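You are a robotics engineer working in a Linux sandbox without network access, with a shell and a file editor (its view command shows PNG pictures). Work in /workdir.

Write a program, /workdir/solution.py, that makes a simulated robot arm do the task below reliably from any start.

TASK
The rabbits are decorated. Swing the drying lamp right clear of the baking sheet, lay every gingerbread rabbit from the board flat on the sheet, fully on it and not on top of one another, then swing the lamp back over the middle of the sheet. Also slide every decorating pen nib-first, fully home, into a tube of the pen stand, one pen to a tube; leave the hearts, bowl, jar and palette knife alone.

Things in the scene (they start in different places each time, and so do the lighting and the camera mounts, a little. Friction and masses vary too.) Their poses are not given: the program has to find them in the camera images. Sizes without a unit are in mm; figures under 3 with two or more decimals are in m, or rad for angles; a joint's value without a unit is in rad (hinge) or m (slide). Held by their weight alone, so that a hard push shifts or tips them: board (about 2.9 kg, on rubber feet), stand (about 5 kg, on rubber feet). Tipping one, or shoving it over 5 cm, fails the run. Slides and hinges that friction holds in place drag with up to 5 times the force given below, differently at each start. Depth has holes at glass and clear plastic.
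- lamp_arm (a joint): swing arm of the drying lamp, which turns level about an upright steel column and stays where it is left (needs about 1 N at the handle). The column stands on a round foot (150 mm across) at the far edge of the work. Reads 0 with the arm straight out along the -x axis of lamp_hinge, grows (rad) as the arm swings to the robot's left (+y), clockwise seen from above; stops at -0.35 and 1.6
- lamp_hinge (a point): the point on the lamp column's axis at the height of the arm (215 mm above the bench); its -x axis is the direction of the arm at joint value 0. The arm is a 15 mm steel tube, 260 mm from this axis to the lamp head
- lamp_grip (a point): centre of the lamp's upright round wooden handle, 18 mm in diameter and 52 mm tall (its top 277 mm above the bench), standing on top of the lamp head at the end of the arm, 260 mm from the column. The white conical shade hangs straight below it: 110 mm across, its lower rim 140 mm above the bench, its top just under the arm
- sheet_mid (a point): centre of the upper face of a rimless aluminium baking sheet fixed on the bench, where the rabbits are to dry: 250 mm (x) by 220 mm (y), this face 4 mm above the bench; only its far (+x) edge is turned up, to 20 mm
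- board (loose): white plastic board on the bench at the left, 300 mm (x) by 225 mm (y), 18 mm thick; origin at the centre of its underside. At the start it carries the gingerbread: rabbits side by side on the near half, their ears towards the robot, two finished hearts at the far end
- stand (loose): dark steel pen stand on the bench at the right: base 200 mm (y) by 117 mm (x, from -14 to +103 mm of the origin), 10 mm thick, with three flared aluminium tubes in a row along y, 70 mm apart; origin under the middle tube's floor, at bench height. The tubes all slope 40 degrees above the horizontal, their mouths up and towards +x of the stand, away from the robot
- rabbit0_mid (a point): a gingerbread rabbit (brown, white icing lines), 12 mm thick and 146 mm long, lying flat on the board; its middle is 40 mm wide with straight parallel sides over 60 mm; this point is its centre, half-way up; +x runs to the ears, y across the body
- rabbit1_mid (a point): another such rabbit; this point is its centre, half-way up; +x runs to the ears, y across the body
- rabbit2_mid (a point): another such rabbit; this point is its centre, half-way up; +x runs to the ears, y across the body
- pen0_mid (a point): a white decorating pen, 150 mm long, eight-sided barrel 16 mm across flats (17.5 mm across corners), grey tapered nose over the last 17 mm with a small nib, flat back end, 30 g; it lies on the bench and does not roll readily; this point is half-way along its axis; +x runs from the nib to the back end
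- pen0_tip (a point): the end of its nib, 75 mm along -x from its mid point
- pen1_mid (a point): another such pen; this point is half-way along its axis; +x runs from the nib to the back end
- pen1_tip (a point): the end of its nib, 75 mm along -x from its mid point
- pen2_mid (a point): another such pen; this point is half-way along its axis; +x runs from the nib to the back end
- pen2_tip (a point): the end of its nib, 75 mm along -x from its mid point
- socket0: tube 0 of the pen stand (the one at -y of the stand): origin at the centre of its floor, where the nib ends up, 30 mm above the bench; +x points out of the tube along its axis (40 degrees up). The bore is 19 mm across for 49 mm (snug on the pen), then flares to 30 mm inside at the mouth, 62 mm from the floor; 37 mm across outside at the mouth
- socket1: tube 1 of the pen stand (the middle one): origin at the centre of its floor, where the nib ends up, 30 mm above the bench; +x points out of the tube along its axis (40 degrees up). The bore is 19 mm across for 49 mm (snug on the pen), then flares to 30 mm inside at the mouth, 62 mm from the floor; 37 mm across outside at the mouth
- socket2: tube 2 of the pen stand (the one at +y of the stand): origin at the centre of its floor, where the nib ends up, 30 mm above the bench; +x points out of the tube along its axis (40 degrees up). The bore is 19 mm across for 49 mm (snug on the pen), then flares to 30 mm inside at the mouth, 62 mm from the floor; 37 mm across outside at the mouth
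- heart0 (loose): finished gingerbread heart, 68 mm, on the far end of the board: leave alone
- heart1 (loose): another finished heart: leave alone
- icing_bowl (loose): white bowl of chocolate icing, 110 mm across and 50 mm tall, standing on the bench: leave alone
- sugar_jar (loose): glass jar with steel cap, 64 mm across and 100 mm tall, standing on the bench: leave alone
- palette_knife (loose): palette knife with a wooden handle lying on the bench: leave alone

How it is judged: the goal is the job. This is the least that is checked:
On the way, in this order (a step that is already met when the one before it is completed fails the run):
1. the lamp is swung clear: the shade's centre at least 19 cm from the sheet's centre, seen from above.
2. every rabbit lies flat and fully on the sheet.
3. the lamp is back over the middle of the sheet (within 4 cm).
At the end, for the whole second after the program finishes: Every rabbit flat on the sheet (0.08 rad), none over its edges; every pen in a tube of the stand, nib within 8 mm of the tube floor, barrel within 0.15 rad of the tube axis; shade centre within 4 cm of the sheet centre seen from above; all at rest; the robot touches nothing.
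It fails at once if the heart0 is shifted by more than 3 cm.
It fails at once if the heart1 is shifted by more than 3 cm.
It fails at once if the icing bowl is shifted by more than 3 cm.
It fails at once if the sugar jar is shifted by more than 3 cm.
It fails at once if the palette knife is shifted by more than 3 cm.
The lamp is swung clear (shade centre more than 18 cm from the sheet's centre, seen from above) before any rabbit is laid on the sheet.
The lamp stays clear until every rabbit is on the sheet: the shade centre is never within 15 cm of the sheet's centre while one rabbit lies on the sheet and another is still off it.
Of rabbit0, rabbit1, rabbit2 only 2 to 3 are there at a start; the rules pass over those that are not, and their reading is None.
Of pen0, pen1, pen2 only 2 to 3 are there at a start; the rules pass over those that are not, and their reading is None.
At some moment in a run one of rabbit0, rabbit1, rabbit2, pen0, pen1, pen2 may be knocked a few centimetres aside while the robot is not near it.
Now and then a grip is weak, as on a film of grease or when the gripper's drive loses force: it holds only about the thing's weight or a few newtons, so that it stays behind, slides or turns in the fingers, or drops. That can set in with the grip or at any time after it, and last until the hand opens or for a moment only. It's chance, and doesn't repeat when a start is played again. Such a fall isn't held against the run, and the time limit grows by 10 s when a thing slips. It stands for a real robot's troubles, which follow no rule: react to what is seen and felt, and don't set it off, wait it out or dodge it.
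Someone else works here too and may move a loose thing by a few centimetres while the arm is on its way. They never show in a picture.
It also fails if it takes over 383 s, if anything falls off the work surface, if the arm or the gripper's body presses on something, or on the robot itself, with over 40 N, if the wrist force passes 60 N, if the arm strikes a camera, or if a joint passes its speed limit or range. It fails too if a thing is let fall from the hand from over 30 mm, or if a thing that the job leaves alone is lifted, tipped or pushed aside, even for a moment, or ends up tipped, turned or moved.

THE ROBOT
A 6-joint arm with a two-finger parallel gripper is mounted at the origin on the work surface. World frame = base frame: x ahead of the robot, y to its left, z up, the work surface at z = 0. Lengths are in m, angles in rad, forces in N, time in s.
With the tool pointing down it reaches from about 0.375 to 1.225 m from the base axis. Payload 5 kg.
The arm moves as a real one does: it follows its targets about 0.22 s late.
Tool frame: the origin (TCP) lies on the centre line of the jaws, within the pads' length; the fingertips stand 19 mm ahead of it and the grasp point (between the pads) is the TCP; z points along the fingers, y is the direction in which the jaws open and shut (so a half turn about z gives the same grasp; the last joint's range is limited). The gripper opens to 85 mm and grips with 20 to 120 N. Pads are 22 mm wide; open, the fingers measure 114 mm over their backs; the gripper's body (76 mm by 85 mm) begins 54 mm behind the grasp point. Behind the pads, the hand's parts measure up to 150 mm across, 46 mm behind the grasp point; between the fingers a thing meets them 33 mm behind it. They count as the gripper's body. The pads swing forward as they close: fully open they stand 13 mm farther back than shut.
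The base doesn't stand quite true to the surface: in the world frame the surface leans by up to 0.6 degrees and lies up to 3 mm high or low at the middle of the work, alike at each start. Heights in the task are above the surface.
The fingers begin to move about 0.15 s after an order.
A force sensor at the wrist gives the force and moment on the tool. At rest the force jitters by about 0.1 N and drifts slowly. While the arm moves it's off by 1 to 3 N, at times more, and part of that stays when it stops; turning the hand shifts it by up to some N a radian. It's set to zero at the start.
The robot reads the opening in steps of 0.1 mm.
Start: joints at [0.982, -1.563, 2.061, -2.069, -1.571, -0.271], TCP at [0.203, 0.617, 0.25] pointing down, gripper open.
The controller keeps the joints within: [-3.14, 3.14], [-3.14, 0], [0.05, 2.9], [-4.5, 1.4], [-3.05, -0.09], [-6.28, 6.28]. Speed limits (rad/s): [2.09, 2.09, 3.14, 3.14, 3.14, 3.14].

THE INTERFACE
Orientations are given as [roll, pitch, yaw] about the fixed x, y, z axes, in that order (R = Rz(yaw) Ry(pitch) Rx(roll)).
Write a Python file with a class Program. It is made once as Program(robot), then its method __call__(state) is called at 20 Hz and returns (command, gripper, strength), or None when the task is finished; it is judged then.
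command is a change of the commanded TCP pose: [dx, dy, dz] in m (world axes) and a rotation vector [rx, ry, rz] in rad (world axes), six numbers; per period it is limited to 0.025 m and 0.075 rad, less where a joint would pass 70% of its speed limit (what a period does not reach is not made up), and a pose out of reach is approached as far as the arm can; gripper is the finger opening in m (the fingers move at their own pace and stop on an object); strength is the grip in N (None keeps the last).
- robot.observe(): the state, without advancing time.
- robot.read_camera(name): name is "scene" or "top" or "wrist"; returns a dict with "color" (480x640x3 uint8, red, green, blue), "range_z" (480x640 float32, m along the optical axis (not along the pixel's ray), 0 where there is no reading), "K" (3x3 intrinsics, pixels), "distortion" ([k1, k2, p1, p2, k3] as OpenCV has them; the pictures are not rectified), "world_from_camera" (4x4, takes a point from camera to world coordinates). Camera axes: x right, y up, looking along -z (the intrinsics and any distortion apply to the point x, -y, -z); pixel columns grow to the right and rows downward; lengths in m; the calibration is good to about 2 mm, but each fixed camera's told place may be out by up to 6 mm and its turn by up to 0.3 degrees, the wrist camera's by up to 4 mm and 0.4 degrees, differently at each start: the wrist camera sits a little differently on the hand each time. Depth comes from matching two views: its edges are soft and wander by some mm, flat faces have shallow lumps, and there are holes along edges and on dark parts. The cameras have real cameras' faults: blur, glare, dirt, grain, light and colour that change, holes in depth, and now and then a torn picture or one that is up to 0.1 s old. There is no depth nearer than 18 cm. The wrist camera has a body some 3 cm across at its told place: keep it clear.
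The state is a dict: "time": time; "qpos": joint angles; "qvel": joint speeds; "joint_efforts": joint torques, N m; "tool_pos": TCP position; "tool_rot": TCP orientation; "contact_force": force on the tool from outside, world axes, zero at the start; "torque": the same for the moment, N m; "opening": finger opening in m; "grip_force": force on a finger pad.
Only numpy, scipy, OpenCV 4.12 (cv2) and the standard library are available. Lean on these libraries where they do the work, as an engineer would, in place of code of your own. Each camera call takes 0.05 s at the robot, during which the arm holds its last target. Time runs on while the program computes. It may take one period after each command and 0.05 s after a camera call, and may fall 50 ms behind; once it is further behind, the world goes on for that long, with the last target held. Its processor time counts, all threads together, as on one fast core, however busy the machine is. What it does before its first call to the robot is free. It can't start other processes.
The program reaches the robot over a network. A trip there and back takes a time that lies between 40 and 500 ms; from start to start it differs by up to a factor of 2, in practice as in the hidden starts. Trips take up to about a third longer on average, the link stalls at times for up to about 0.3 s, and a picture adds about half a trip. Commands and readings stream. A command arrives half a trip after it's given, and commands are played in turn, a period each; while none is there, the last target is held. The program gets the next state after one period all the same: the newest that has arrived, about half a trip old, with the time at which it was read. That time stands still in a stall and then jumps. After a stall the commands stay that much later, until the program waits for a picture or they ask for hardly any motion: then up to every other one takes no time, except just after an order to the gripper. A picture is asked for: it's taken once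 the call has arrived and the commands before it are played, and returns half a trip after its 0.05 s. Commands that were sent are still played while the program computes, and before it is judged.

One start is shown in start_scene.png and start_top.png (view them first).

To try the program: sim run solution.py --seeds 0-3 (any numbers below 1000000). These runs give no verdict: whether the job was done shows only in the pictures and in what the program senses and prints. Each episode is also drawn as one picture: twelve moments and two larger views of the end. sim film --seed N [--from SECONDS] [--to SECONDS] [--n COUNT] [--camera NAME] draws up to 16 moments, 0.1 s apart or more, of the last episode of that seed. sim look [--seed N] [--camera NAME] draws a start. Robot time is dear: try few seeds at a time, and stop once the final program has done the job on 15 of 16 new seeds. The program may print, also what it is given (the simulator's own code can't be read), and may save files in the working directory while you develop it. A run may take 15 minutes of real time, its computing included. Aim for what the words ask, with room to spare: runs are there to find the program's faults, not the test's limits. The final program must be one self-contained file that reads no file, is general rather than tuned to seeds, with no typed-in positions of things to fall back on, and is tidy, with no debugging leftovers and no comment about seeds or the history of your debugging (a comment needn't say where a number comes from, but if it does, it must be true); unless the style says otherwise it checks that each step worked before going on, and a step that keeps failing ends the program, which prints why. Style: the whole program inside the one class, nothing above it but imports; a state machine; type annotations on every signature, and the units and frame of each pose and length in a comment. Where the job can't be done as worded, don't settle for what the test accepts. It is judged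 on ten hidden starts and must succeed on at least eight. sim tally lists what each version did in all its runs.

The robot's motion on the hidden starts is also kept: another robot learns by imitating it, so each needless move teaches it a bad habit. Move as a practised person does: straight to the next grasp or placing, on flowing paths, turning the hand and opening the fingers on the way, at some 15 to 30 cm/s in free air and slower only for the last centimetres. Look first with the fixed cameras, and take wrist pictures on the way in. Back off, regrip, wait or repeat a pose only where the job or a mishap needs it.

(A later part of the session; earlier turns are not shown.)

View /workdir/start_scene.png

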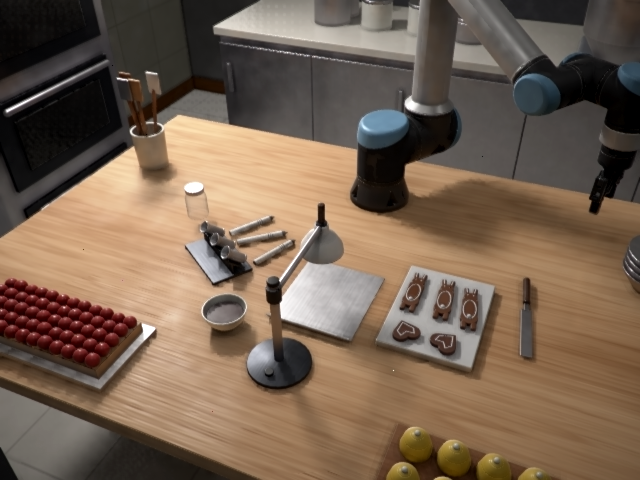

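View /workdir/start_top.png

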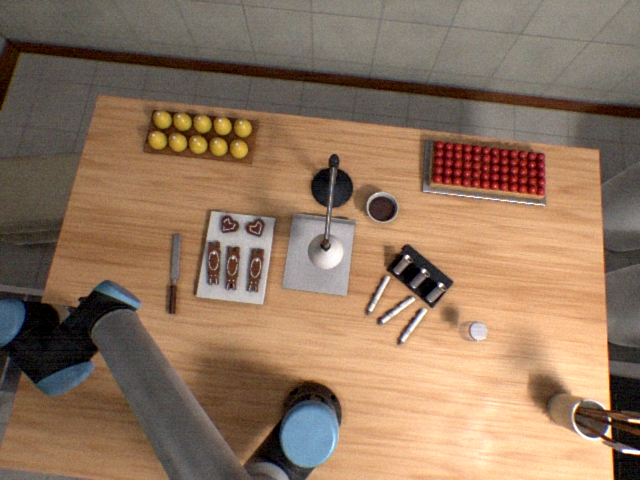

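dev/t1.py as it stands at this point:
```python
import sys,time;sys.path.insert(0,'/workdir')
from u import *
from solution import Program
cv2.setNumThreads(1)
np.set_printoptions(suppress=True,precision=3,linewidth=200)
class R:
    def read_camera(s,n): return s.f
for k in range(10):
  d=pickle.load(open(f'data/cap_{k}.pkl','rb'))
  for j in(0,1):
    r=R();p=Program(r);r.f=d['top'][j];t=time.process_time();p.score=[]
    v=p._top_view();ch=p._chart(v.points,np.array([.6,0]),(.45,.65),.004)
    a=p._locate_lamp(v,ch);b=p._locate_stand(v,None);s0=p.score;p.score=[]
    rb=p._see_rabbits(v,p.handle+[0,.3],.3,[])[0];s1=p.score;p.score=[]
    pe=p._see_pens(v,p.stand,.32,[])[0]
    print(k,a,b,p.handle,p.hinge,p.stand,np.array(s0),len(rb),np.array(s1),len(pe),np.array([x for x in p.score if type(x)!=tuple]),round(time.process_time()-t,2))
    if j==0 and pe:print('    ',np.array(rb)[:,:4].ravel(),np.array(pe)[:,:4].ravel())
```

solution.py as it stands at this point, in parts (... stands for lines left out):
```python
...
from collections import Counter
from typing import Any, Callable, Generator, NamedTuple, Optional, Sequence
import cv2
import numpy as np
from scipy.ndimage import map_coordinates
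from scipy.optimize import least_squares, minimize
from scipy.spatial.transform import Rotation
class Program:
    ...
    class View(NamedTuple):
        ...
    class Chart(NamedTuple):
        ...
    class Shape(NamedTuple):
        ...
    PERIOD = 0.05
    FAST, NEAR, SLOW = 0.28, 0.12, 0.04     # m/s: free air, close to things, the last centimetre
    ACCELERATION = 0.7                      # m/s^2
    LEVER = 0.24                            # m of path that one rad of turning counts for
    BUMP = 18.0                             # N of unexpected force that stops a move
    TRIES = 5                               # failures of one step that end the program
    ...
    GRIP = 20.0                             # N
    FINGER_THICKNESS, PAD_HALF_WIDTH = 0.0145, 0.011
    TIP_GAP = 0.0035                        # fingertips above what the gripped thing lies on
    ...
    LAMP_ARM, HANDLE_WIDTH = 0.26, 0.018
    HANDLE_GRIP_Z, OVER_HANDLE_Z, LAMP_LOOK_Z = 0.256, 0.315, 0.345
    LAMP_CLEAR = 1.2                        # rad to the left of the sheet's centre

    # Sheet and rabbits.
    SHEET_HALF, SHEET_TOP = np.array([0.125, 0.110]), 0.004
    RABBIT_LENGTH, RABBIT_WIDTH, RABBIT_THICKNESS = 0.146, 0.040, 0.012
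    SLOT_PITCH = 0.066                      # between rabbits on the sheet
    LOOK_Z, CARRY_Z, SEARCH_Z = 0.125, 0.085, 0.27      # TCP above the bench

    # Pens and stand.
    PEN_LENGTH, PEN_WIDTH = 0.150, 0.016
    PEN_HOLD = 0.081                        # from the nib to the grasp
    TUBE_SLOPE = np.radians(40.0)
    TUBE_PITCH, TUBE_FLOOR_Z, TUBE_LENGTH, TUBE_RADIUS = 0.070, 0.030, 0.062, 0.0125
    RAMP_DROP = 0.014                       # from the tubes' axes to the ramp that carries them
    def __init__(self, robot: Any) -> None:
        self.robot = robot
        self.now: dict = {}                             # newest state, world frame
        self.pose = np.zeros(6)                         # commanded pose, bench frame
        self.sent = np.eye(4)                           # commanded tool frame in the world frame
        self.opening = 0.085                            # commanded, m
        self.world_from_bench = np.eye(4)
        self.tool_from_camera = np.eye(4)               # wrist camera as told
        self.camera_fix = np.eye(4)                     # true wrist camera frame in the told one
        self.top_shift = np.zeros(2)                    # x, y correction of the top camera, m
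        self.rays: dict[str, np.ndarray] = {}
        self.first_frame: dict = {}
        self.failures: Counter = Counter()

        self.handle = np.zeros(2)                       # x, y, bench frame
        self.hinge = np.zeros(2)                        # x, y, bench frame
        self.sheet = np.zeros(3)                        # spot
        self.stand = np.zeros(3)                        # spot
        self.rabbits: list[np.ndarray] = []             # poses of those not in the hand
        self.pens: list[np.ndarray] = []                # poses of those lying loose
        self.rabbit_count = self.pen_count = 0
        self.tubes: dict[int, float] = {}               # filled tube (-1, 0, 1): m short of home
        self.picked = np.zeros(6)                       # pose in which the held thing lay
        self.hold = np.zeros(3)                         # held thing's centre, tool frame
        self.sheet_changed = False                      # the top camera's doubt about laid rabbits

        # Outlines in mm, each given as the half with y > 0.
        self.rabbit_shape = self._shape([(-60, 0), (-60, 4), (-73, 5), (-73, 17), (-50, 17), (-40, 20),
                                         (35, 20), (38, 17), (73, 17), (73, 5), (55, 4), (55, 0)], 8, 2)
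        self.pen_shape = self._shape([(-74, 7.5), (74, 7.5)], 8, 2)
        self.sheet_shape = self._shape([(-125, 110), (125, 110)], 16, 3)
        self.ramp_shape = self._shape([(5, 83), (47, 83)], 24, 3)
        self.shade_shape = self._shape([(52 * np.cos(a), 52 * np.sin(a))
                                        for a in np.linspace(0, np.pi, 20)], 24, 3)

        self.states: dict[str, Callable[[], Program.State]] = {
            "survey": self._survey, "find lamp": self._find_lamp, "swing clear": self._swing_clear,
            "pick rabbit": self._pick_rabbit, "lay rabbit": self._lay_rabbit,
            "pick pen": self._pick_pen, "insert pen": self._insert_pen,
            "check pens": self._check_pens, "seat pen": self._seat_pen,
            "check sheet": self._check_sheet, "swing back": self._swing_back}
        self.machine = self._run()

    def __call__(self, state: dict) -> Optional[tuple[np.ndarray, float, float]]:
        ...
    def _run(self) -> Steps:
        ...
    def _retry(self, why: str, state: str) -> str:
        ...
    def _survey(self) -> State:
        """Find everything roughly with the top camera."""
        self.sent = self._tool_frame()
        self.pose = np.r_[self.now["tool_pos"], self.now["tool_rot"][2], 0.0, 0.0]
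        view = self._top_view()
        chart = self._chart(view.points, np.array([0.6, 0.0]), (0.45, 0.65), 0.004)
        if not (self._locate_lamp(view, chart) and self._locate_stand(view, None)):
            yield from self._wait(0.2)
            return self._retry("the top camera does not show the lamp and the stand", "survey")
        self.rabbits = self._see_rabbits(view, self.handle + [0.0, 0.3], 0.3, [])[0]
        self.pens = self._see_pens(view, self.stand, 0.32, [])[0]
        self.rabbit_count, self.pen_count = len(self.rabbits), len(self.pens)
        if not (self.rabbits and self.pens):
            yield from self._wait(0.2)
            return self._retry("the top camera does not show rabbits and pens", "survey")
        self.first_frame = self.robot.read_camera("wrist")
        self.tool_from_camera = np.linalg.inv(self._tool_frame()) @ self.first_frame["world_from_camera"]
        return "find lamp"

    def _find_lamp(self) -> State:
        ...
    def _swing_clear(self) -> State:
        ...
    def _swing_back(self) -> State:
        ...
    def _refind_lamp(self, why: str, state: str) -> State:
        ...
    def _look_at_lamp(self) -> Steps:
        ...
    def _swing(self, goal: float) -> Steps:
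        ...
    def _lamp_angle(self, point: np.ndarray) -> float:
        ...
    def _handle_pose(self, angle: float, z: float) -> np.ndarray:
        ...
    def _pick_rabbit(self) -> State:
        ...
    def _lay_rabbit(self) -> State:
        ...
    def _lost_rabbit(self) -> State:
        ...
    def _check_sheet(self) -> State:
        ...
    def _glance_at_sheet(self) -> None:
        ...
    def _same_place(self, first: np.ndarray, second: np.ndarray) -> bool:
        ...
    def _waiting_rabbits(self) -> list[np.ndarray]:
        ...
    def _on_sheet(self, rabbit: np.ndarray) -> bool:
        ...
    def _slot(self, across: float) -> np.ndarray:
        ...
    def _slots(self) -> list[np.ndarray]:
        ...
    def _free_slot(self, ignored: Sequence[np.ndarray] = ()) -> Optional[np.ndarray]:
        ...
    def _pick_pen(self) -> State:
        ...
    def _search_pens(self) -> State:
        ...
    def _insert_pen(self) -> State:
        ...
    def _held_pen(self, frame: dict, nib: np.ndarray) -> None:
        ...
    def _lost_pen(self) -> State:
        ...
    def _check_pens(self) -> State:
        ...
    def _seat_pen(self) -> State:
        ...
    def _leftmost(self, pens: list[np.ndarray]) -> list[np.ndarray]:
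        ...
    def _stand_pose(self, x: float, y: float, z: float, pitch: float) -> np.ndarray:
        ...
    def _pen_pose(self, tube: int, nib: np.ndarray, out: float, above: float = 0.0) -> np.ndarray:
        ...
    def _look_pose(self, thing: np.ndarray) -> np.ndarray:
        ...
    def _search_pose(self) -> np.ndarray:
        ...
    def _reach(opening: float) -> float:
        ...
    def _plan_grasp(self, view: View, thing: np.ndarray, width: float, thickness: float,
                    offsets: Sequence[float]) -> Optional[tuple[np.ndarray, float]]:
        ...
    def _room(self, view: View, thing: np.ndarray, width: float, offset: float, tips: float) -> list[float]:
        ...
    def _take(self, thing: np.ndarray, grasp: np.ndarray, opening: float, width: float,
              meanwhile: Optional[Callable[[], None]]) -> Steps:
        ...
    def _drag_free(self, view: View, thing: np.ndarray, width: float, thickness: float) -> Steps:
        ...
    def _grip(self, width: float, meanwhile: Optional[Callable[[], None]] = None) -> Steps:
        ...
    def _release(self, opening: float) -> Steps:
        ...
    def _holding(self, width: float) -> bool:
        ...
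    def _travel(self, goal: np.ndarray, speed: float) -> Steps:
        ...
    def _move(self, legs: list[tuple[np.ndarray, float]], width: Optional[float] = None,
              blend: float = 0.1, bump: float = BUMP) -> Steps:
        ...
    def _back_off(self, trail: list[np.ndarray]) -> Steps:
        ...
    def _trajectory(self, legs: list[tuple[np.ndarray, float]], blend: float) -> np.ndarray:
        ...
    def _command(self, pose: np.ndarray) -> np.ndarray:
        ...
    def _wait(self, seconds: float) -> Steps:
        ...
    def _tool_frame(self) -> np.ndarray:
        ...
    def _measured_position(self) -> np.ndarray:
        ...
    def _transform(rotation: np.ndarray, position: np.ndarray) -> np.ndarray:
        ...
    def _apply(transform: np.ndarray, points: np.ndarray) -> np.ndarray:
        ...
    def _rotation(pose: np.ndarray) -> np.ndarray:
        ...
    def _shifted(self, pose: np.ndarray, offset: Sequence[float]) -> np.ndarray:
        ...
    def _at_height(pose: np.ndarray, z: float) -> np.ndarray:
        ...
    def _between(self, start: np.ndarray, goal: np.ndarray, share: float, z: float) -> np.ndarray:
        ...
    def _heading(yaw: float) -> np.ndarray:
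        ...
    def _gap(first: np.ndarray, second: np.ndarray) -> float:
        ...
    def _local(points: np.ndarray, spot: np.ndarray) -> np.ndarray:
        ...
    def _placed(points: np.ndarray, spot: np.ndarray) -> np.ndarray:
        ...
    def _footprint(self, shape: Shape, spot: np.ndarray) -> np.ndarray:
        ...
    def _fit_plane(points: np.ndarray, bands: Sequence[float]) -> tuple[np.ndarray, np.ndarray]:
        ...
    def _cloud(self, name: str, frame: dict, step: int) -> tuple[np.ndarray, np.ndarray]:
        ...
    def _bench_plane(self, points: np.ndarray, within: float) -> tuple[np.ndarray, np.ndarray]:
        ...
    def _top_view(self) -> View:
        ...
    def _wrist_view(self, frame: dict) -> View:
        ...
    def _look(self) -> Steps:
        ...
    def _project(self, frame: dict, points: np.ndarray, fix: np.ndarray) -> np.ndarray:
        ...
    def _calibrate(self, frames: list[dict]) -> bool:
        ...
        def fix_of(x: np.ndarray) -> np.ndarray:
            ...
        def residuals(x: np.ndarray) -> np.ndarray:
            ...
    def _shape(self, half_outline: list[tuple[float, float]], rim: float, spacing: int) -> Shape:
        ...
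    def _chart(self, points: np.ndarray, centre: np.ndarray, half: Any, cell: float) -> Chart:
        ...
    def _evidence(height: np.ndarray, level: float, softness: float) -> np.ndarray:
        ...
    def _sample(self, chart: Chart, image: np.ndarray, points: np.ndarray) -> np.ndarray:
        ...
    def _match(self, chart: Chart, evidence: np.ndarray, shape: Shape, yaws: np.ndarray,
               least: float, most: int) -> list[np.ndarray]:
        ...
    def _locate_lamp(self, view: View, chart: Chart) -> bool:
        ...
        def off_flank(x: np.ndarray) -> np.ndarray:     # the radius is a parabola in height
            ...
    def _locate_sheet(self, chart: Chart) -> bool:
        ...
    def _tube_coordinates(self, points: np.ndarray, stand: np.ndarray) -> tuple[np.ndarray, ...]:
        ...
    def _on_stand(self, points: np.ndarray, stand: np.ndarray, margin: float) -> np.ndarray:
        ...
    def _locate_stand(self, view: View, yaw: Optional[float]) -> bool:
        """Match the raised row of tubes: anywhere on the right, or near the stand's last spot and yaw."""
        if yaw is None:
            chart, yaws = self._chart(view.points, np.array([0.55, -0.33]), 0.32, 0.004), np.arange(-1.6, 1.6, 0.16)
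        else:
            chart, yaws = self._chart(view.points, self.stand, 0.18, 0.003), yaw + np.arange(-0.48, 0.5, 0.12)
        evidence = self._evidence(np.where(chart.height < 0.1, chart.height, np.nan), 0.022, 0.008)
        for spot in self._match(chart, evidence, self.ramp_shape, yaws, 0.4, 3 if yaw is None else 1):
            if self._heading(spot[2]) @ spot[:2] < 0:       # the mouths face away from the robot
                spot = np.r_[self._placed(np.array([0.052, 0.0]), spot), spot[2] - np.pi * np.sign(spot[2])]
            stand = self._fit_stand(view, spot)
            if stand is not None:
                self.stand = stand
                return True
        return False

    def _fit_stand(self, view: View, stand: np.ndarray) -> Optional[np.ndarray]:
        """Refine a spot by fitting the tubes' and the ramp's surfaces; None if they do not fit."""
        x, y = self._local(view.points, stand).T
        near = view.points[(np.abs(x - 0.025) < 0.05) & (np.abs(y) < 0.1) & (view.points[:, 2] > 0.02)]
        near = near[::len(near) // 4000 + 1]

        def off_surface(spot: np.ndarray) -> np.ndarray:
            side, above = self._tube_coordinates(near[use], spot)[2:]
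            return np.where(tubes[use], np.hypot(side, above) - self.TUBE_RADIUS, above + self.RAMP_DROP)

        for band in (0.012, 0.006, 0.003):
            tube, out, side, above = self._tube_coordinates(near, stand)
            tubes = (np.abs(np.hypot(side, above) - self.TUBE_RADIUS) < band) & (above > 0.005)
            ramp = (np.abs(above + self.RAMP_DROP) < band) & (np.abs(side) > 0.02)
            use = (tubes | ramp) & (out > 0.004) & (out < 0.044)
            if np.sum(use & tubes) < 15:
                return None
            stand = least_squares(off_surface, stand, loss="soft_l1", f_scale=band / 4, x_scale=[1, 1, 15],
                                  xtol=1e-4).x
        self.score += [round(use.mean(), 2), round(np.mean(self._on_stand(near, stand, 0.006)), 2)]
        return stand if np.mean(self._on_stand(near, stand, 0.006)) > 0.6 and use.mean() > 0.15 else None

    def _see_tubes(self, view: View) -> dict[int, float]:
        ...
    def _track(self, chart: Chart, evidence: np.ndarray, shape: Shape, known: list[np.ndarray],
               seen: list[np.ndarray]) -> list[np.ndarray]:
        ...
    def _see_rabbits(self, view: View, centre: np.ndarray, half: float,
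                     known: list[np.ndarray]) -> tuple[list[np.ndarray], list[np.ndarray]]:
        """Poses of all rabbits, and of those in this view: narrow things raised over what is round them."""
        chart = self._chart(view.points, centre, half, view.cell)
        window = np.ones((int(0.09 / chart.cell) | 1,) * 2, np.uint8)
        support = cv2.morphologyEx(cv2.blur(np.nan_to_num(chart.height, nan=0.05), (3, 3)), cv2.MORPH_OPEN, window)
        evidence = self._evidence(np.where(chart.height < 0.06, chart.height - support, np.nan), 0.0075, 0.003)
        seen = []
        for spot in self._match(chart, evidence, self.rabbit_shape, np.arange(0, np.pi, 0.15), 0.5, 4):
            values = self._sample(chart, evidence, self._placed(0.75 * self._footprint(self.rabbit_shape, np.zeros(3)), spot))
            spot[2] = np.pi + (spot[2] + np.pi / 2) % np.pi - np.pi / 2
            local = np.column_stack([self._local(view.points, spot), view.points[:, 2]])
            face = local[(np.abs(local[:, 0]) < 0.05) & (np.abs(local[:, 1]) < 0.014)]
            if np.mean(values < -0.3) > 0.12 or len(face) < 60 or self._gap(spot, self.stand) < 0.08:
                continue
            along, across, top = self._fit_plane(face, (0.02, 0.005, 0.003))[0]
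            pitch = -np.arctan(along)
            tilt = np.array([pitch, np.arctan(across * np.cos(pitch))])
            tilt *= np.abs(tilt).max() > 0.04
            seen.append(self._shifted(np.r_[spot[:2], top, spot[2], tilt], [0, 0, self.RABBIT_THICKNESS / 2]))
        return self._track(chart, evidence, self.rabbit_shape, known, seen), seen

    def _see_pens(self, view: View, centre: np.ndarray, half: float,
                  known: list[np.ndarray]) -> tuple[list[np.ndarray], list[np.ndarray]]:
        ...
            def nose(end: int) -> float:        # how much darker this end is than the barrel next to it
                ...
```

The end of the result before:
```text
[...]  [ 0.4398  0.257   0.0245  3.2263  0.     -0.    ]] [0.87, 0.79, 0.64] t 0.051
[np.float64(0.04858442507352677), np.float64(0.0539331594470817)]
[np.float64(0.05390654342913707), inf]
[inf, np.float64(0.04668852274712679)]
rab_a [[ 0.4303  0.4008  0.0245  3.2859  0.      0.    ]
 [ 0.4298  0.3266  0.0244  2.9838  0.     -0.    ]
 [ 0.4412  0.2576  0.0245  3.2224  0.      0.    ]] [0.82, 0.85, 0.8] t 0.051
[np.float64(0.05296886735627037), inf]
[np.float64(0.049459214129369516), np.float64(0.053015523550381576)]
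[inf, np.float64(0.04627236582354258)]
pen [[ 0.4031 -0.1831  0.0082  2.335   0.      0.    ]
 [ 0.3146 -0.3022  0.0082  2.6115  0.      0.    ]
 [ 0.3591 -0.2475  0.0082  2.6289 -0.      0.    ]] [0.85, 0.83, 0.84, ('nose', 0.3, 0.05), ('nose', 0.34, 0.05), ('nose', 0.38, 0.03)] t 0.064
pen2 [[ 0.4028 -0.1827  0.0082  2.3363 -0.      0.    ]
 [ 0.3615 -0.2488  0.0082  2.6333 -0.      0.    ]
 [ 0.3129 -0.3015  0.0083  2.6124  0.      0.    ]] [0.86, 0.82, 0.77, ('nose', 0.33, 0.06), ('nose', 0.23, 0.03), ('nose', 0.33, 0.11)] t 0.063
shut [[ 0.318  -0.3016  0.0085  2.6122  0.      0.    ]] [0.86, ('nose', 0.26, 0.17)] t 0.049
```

```bash
cd /workdir; python3 - <<'E'
s=open('solution.py').read()
s=s.replace('''        self.rabbits = self._see_rabbits(view, self.handle + [0.0, 0.3], 0.3, [])[0]
''','''        self.rabbits = [r for r in self._see_rabbits(view, self.handle + [0.0, 0.3], 0.3, [])[0]
                        if r[2] > self.BOARD_TOP - 0.002]
''')
s=s.replace("    SLOT_PITCH =","    BOARD_TOP = 0.018\n    SLOT_PITCH =")
s=s.replace('''            values = self._sample(chart, evidence, self._placed(0.75 * self._footprint(self.rabbit_shape, np.zeros(3)), spot))
''','''            values = self._sample(chart, evidence, self._footprint(self.rabbit_shape, spot))
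''')
s=s.replace('''            if np.mean(values < -0.3) > 0.12 or len(face) < 60 or''','''            hollow = view.cell < 0.003 and np.mean(values < -0.3) > 0.2
            if hollow or len(face) < 60 or''')
s=s.replace("self.ramp_shape, yaws, 0.4,","self.ramp_shape, yaws, 0.3,")
s=s.replace('''        self.score += [round(use.mean(), 2), round(np.mean(self._on_stand(near, stand, 0.006)), 2)]
        return stand if np.mean(self._on_stand(near, stand, 0.006)) > 0.6 and use.mean() > 0.15 else None
''','''        self.score += [round(np.mean(self._on_stand(near[out < self.TUBE_LENGTH], stand, 1.5 * view.cell)), 2)]
        return stand if np.mean(self._on_stand(near[out < self.TUBE_LENGTH], stand, 1.5 * view.cell)) > 0.75 else None
''')
open('solution.py','w').write(s)
E
cat > dev/wrap.py <<'E'

_Base = Program
class Program(_Base):
    def __init__(s, robot):
        import glob, os, pickle
        s.dir='/workdir/data/run%03d'%len(glob.glob('/workdir/data/run*')); os.makedirs(s.dir); print(s.dir)
        s.logf=open(s.dir+'/log.pkl','wb'); s.n=0; s.cur=''; s.score=[]
        class R:
            def read_camera(r,name):
                f=robot.read_camera(name)
                d={k:v for k,v in s.__dict__.items() if k not in('robot','states','machine','rays','first_frame','logf') and 'shape' not in k and type(v).__module__ in ('builtins','numpy') and not callable(v)}
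                pickle.dump((name,f,d),open(s.dir+'/p%02d.pkl'%s.n,'wb')); s.n+=1
                return f
        _Base.__init__(s,R())
        def wrap(n,fn):
            def g():
                s.cur=n
                return (yield from fn())
            return g
        s.states={n:wrap(n,f) for n,f in s.states.items()}
    def __call__(s, st):
        import pickle
        o=_Base.__call__(s,st)
        pickle.dump((s.cur,st,s.pose,s.opening,s.sent,s.n),s.logf); s.logf.flush()
        return o
E
cat > dev/run.sh <<'E'
cd /workdir; cat solution.py dev/wrap.py $2 > dev/logged.py; sim run dev/logged.py --seeds $1
E
cat > dev/lg.py <<'E'
import pickle,sys,numpy as np
from scipy.spatial.transform import Rotation as Ro
np.set_printoptions(suppress=True,precision=3,linewidth=200)
def load(k):
    f=open('/workdir/data/run%03d/log.pkl'%k,'rb');L=[]
    try:
        while 1:L.append(pickle.load(f))
    except Exception:pass
    return L
if __name__=='__main__':
    L=load(int(sys.argv[1]))
    if len(sys.argv)>2:
        for c,s,p,o,T,n in L[::int(sys.argv[4]) if len(sys.argv)>4 else 2]:
            if float(sys.argv[2])<s['time']<float(sys.argv[3]):
                print(c,n,'%.2f'%s['time'],p[:5],s['tool_pos'],'Ft',(s['contact_force']@T[:3,:3]).round(1),'%.1f %.1f %.0f'%(o*1e3,s['opening']*1e3,s['grip_force']))
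    else:
        i=0
        for j in range(1,len(L)+1):
            if j==len(L) or L[j][0]!=L[i][0]:
                F=np.array([(l[1]['contact_force']-L[i][1]['contact_force'])@l[4][:3,:3] for l in L[i:j]])
                print(L[i][0],'%.1f'%L[i][1]['time'],'pic',L[i][5],'F',F.min(0).round(0),F.max(0).round(0));i=j
E
python3 dev/t1.py | grep True | cut -c60-; time bash dev/run.sh 1; python3 dev/lg.py 0
```

```text
46] [0.69 0.58 0.47 0.42 0.96] 3 [0.71 0.65 0.65] 2 [0.66 0.63] 0.66
43] [0.7  0.58 0.48 0.42 0.97] 3 [0.75 0.68 0.7 ] 2 [0.68 0.65] 0.64
67] [0.71 0.58 0.48 0.41 0.98] 2 [0.72 0.67] 3 [0.7  0.68 0.68] 0.65
84] [0.74 0.56 0.46 0.41 0.98] 3 [0.67 0.65 0.58] 3 [0.7  0.66 0.64] 0.64
53] [0.72 0.56 0.49 0.41 0.96] 4 [0.7  0.66 0.66 0.53] 2 [0.72 0.73 0.51] 0.64
78] [0.71 0.59 0.49 0.41 0.97] 3 [0.65 0.64 0.59] 2 [0.7  0.69 0.52] 0.63
.597] [0.73 0.63 0.48 0.42 0.97] 4 [0.69 0.73 0.69 0.53] 3 [0.71 0.69 0.65] 0.65
.648] [0.74 0.59 0.49 0.42 0.97] 3 [0.69 0.73 0.65] 3 [0.7  0.74 0.62] 0.64
44] [0.76 0.59 0.48 0.41 0.97] 2 [0.73 0.65] 3 [0.71 0.7  0.64] 0.64
53] [0.74 0.56 0.49 0.41 0.96] 3 [0.71 0.63 0.52] 3 [0.7  0.7  0.67] 0.63
.517] [0.71 0.61 0.48 0.41 0.97] 3 [0.69 0.68 0.71] 3 [0.73 0.7  0.6 ] 0.63
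.5  ] [0.71 0.63 0.49 0.42 0.96] 4 [0.69 0.68 0.7  0.5 ] 3 [0.73 0.7  0.63] 0.65
02] [0.67 0.58 0.48 0.41 0.98] 2 [0.65 0.66] 2 [0.7  0.64] 0.64
01] [0.7  0.57 0.48 0.42 0.97] 2 [0.66 0.68] 2 [0.69 0.71] 0.62
54] [0.71 0.6  0.49 0.42 0.96] 3 [0.67 0.64 0.61] 2 [0.73 0.68] 0.61
38] [0.73 0.59 0.48 0.42 0.98] 3 [0.71 0.66 0.62] 2 [0.67 0.66] 0.6
82] [0.74 0.55 0.49 0.41 0.97] 3 [0.71 0.7  0.68] 3 [0.71 0.66 0.67] 0.62
87] [0.75 0.57 0.49 0.41 0.95] 4 [0.72 0.66 0.59 0.52] 3 [0.67 0.69 0.63] 0.62
28] [0.7  0.6  0.49 0.42 0.97] 3 [0.72 0.68 0.64] 3 [0.7  0.66 0.69] 0.64
 [0.72 0.62 0.48 0.41 0.98] 3 [0.7  0.67 0.65] 3 [0.68 0.69 0.67] 0.64
seed 1: stopped at 50.94 s: the force at the wrist passed 60 N (50.94 s, 0.42 s of it while the program computed)
  peaks (forces smoothed over 0.04 s; joint_speed as a share of its limit): {'wrist_N': 61.02, 'joint_speed': 0.38}; upsets: ['pen0 knocked at 41.3 s']
  printed:
    /workdir/data/run000
    10.3 s: the lamp did not swing clear
    15.8 s: the lamp did not swing clear
    21.3 s: the lamp did not swing clear
seed 1 drawn, picture: /workdir/pics/film_13_1.png
1 run
find lamp 0.0 pic 2 F [-3. -1. -3.] [4. 8. 4.]
swing clear 4.7 pic 3 F [ -1. -16. -33.] [42. 15.  2.]
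pick rabbit 25.9 pic 6 F [ -0.  -1. -12.] [5. 7. 2.]
lay rabbit 30.3 pic 7 F [-5. -1. -3.] [ 1.  3. 17.]
pick rabbit 33.0 pic 7 F [ -2.  -3. -13.] [2. 2. 2.]
lay rabbit 37.2 pic 9 F [-5. -0. -2.] [ 1.  4. 17.]
pick rabbit 40.0 pic 9 F [ -2.  -2. -11.] [3. 2. 3.]
lay rabbit 44.1 pic 11 F [-4. -2. -2.] [ 1.  3. 15.]
pick pen 46.9 pic 11 F [-5. -3. -2.] [1. 3. 3.]

real	1m22.563s
user	0m0.038s
sys	0m0.010s
```

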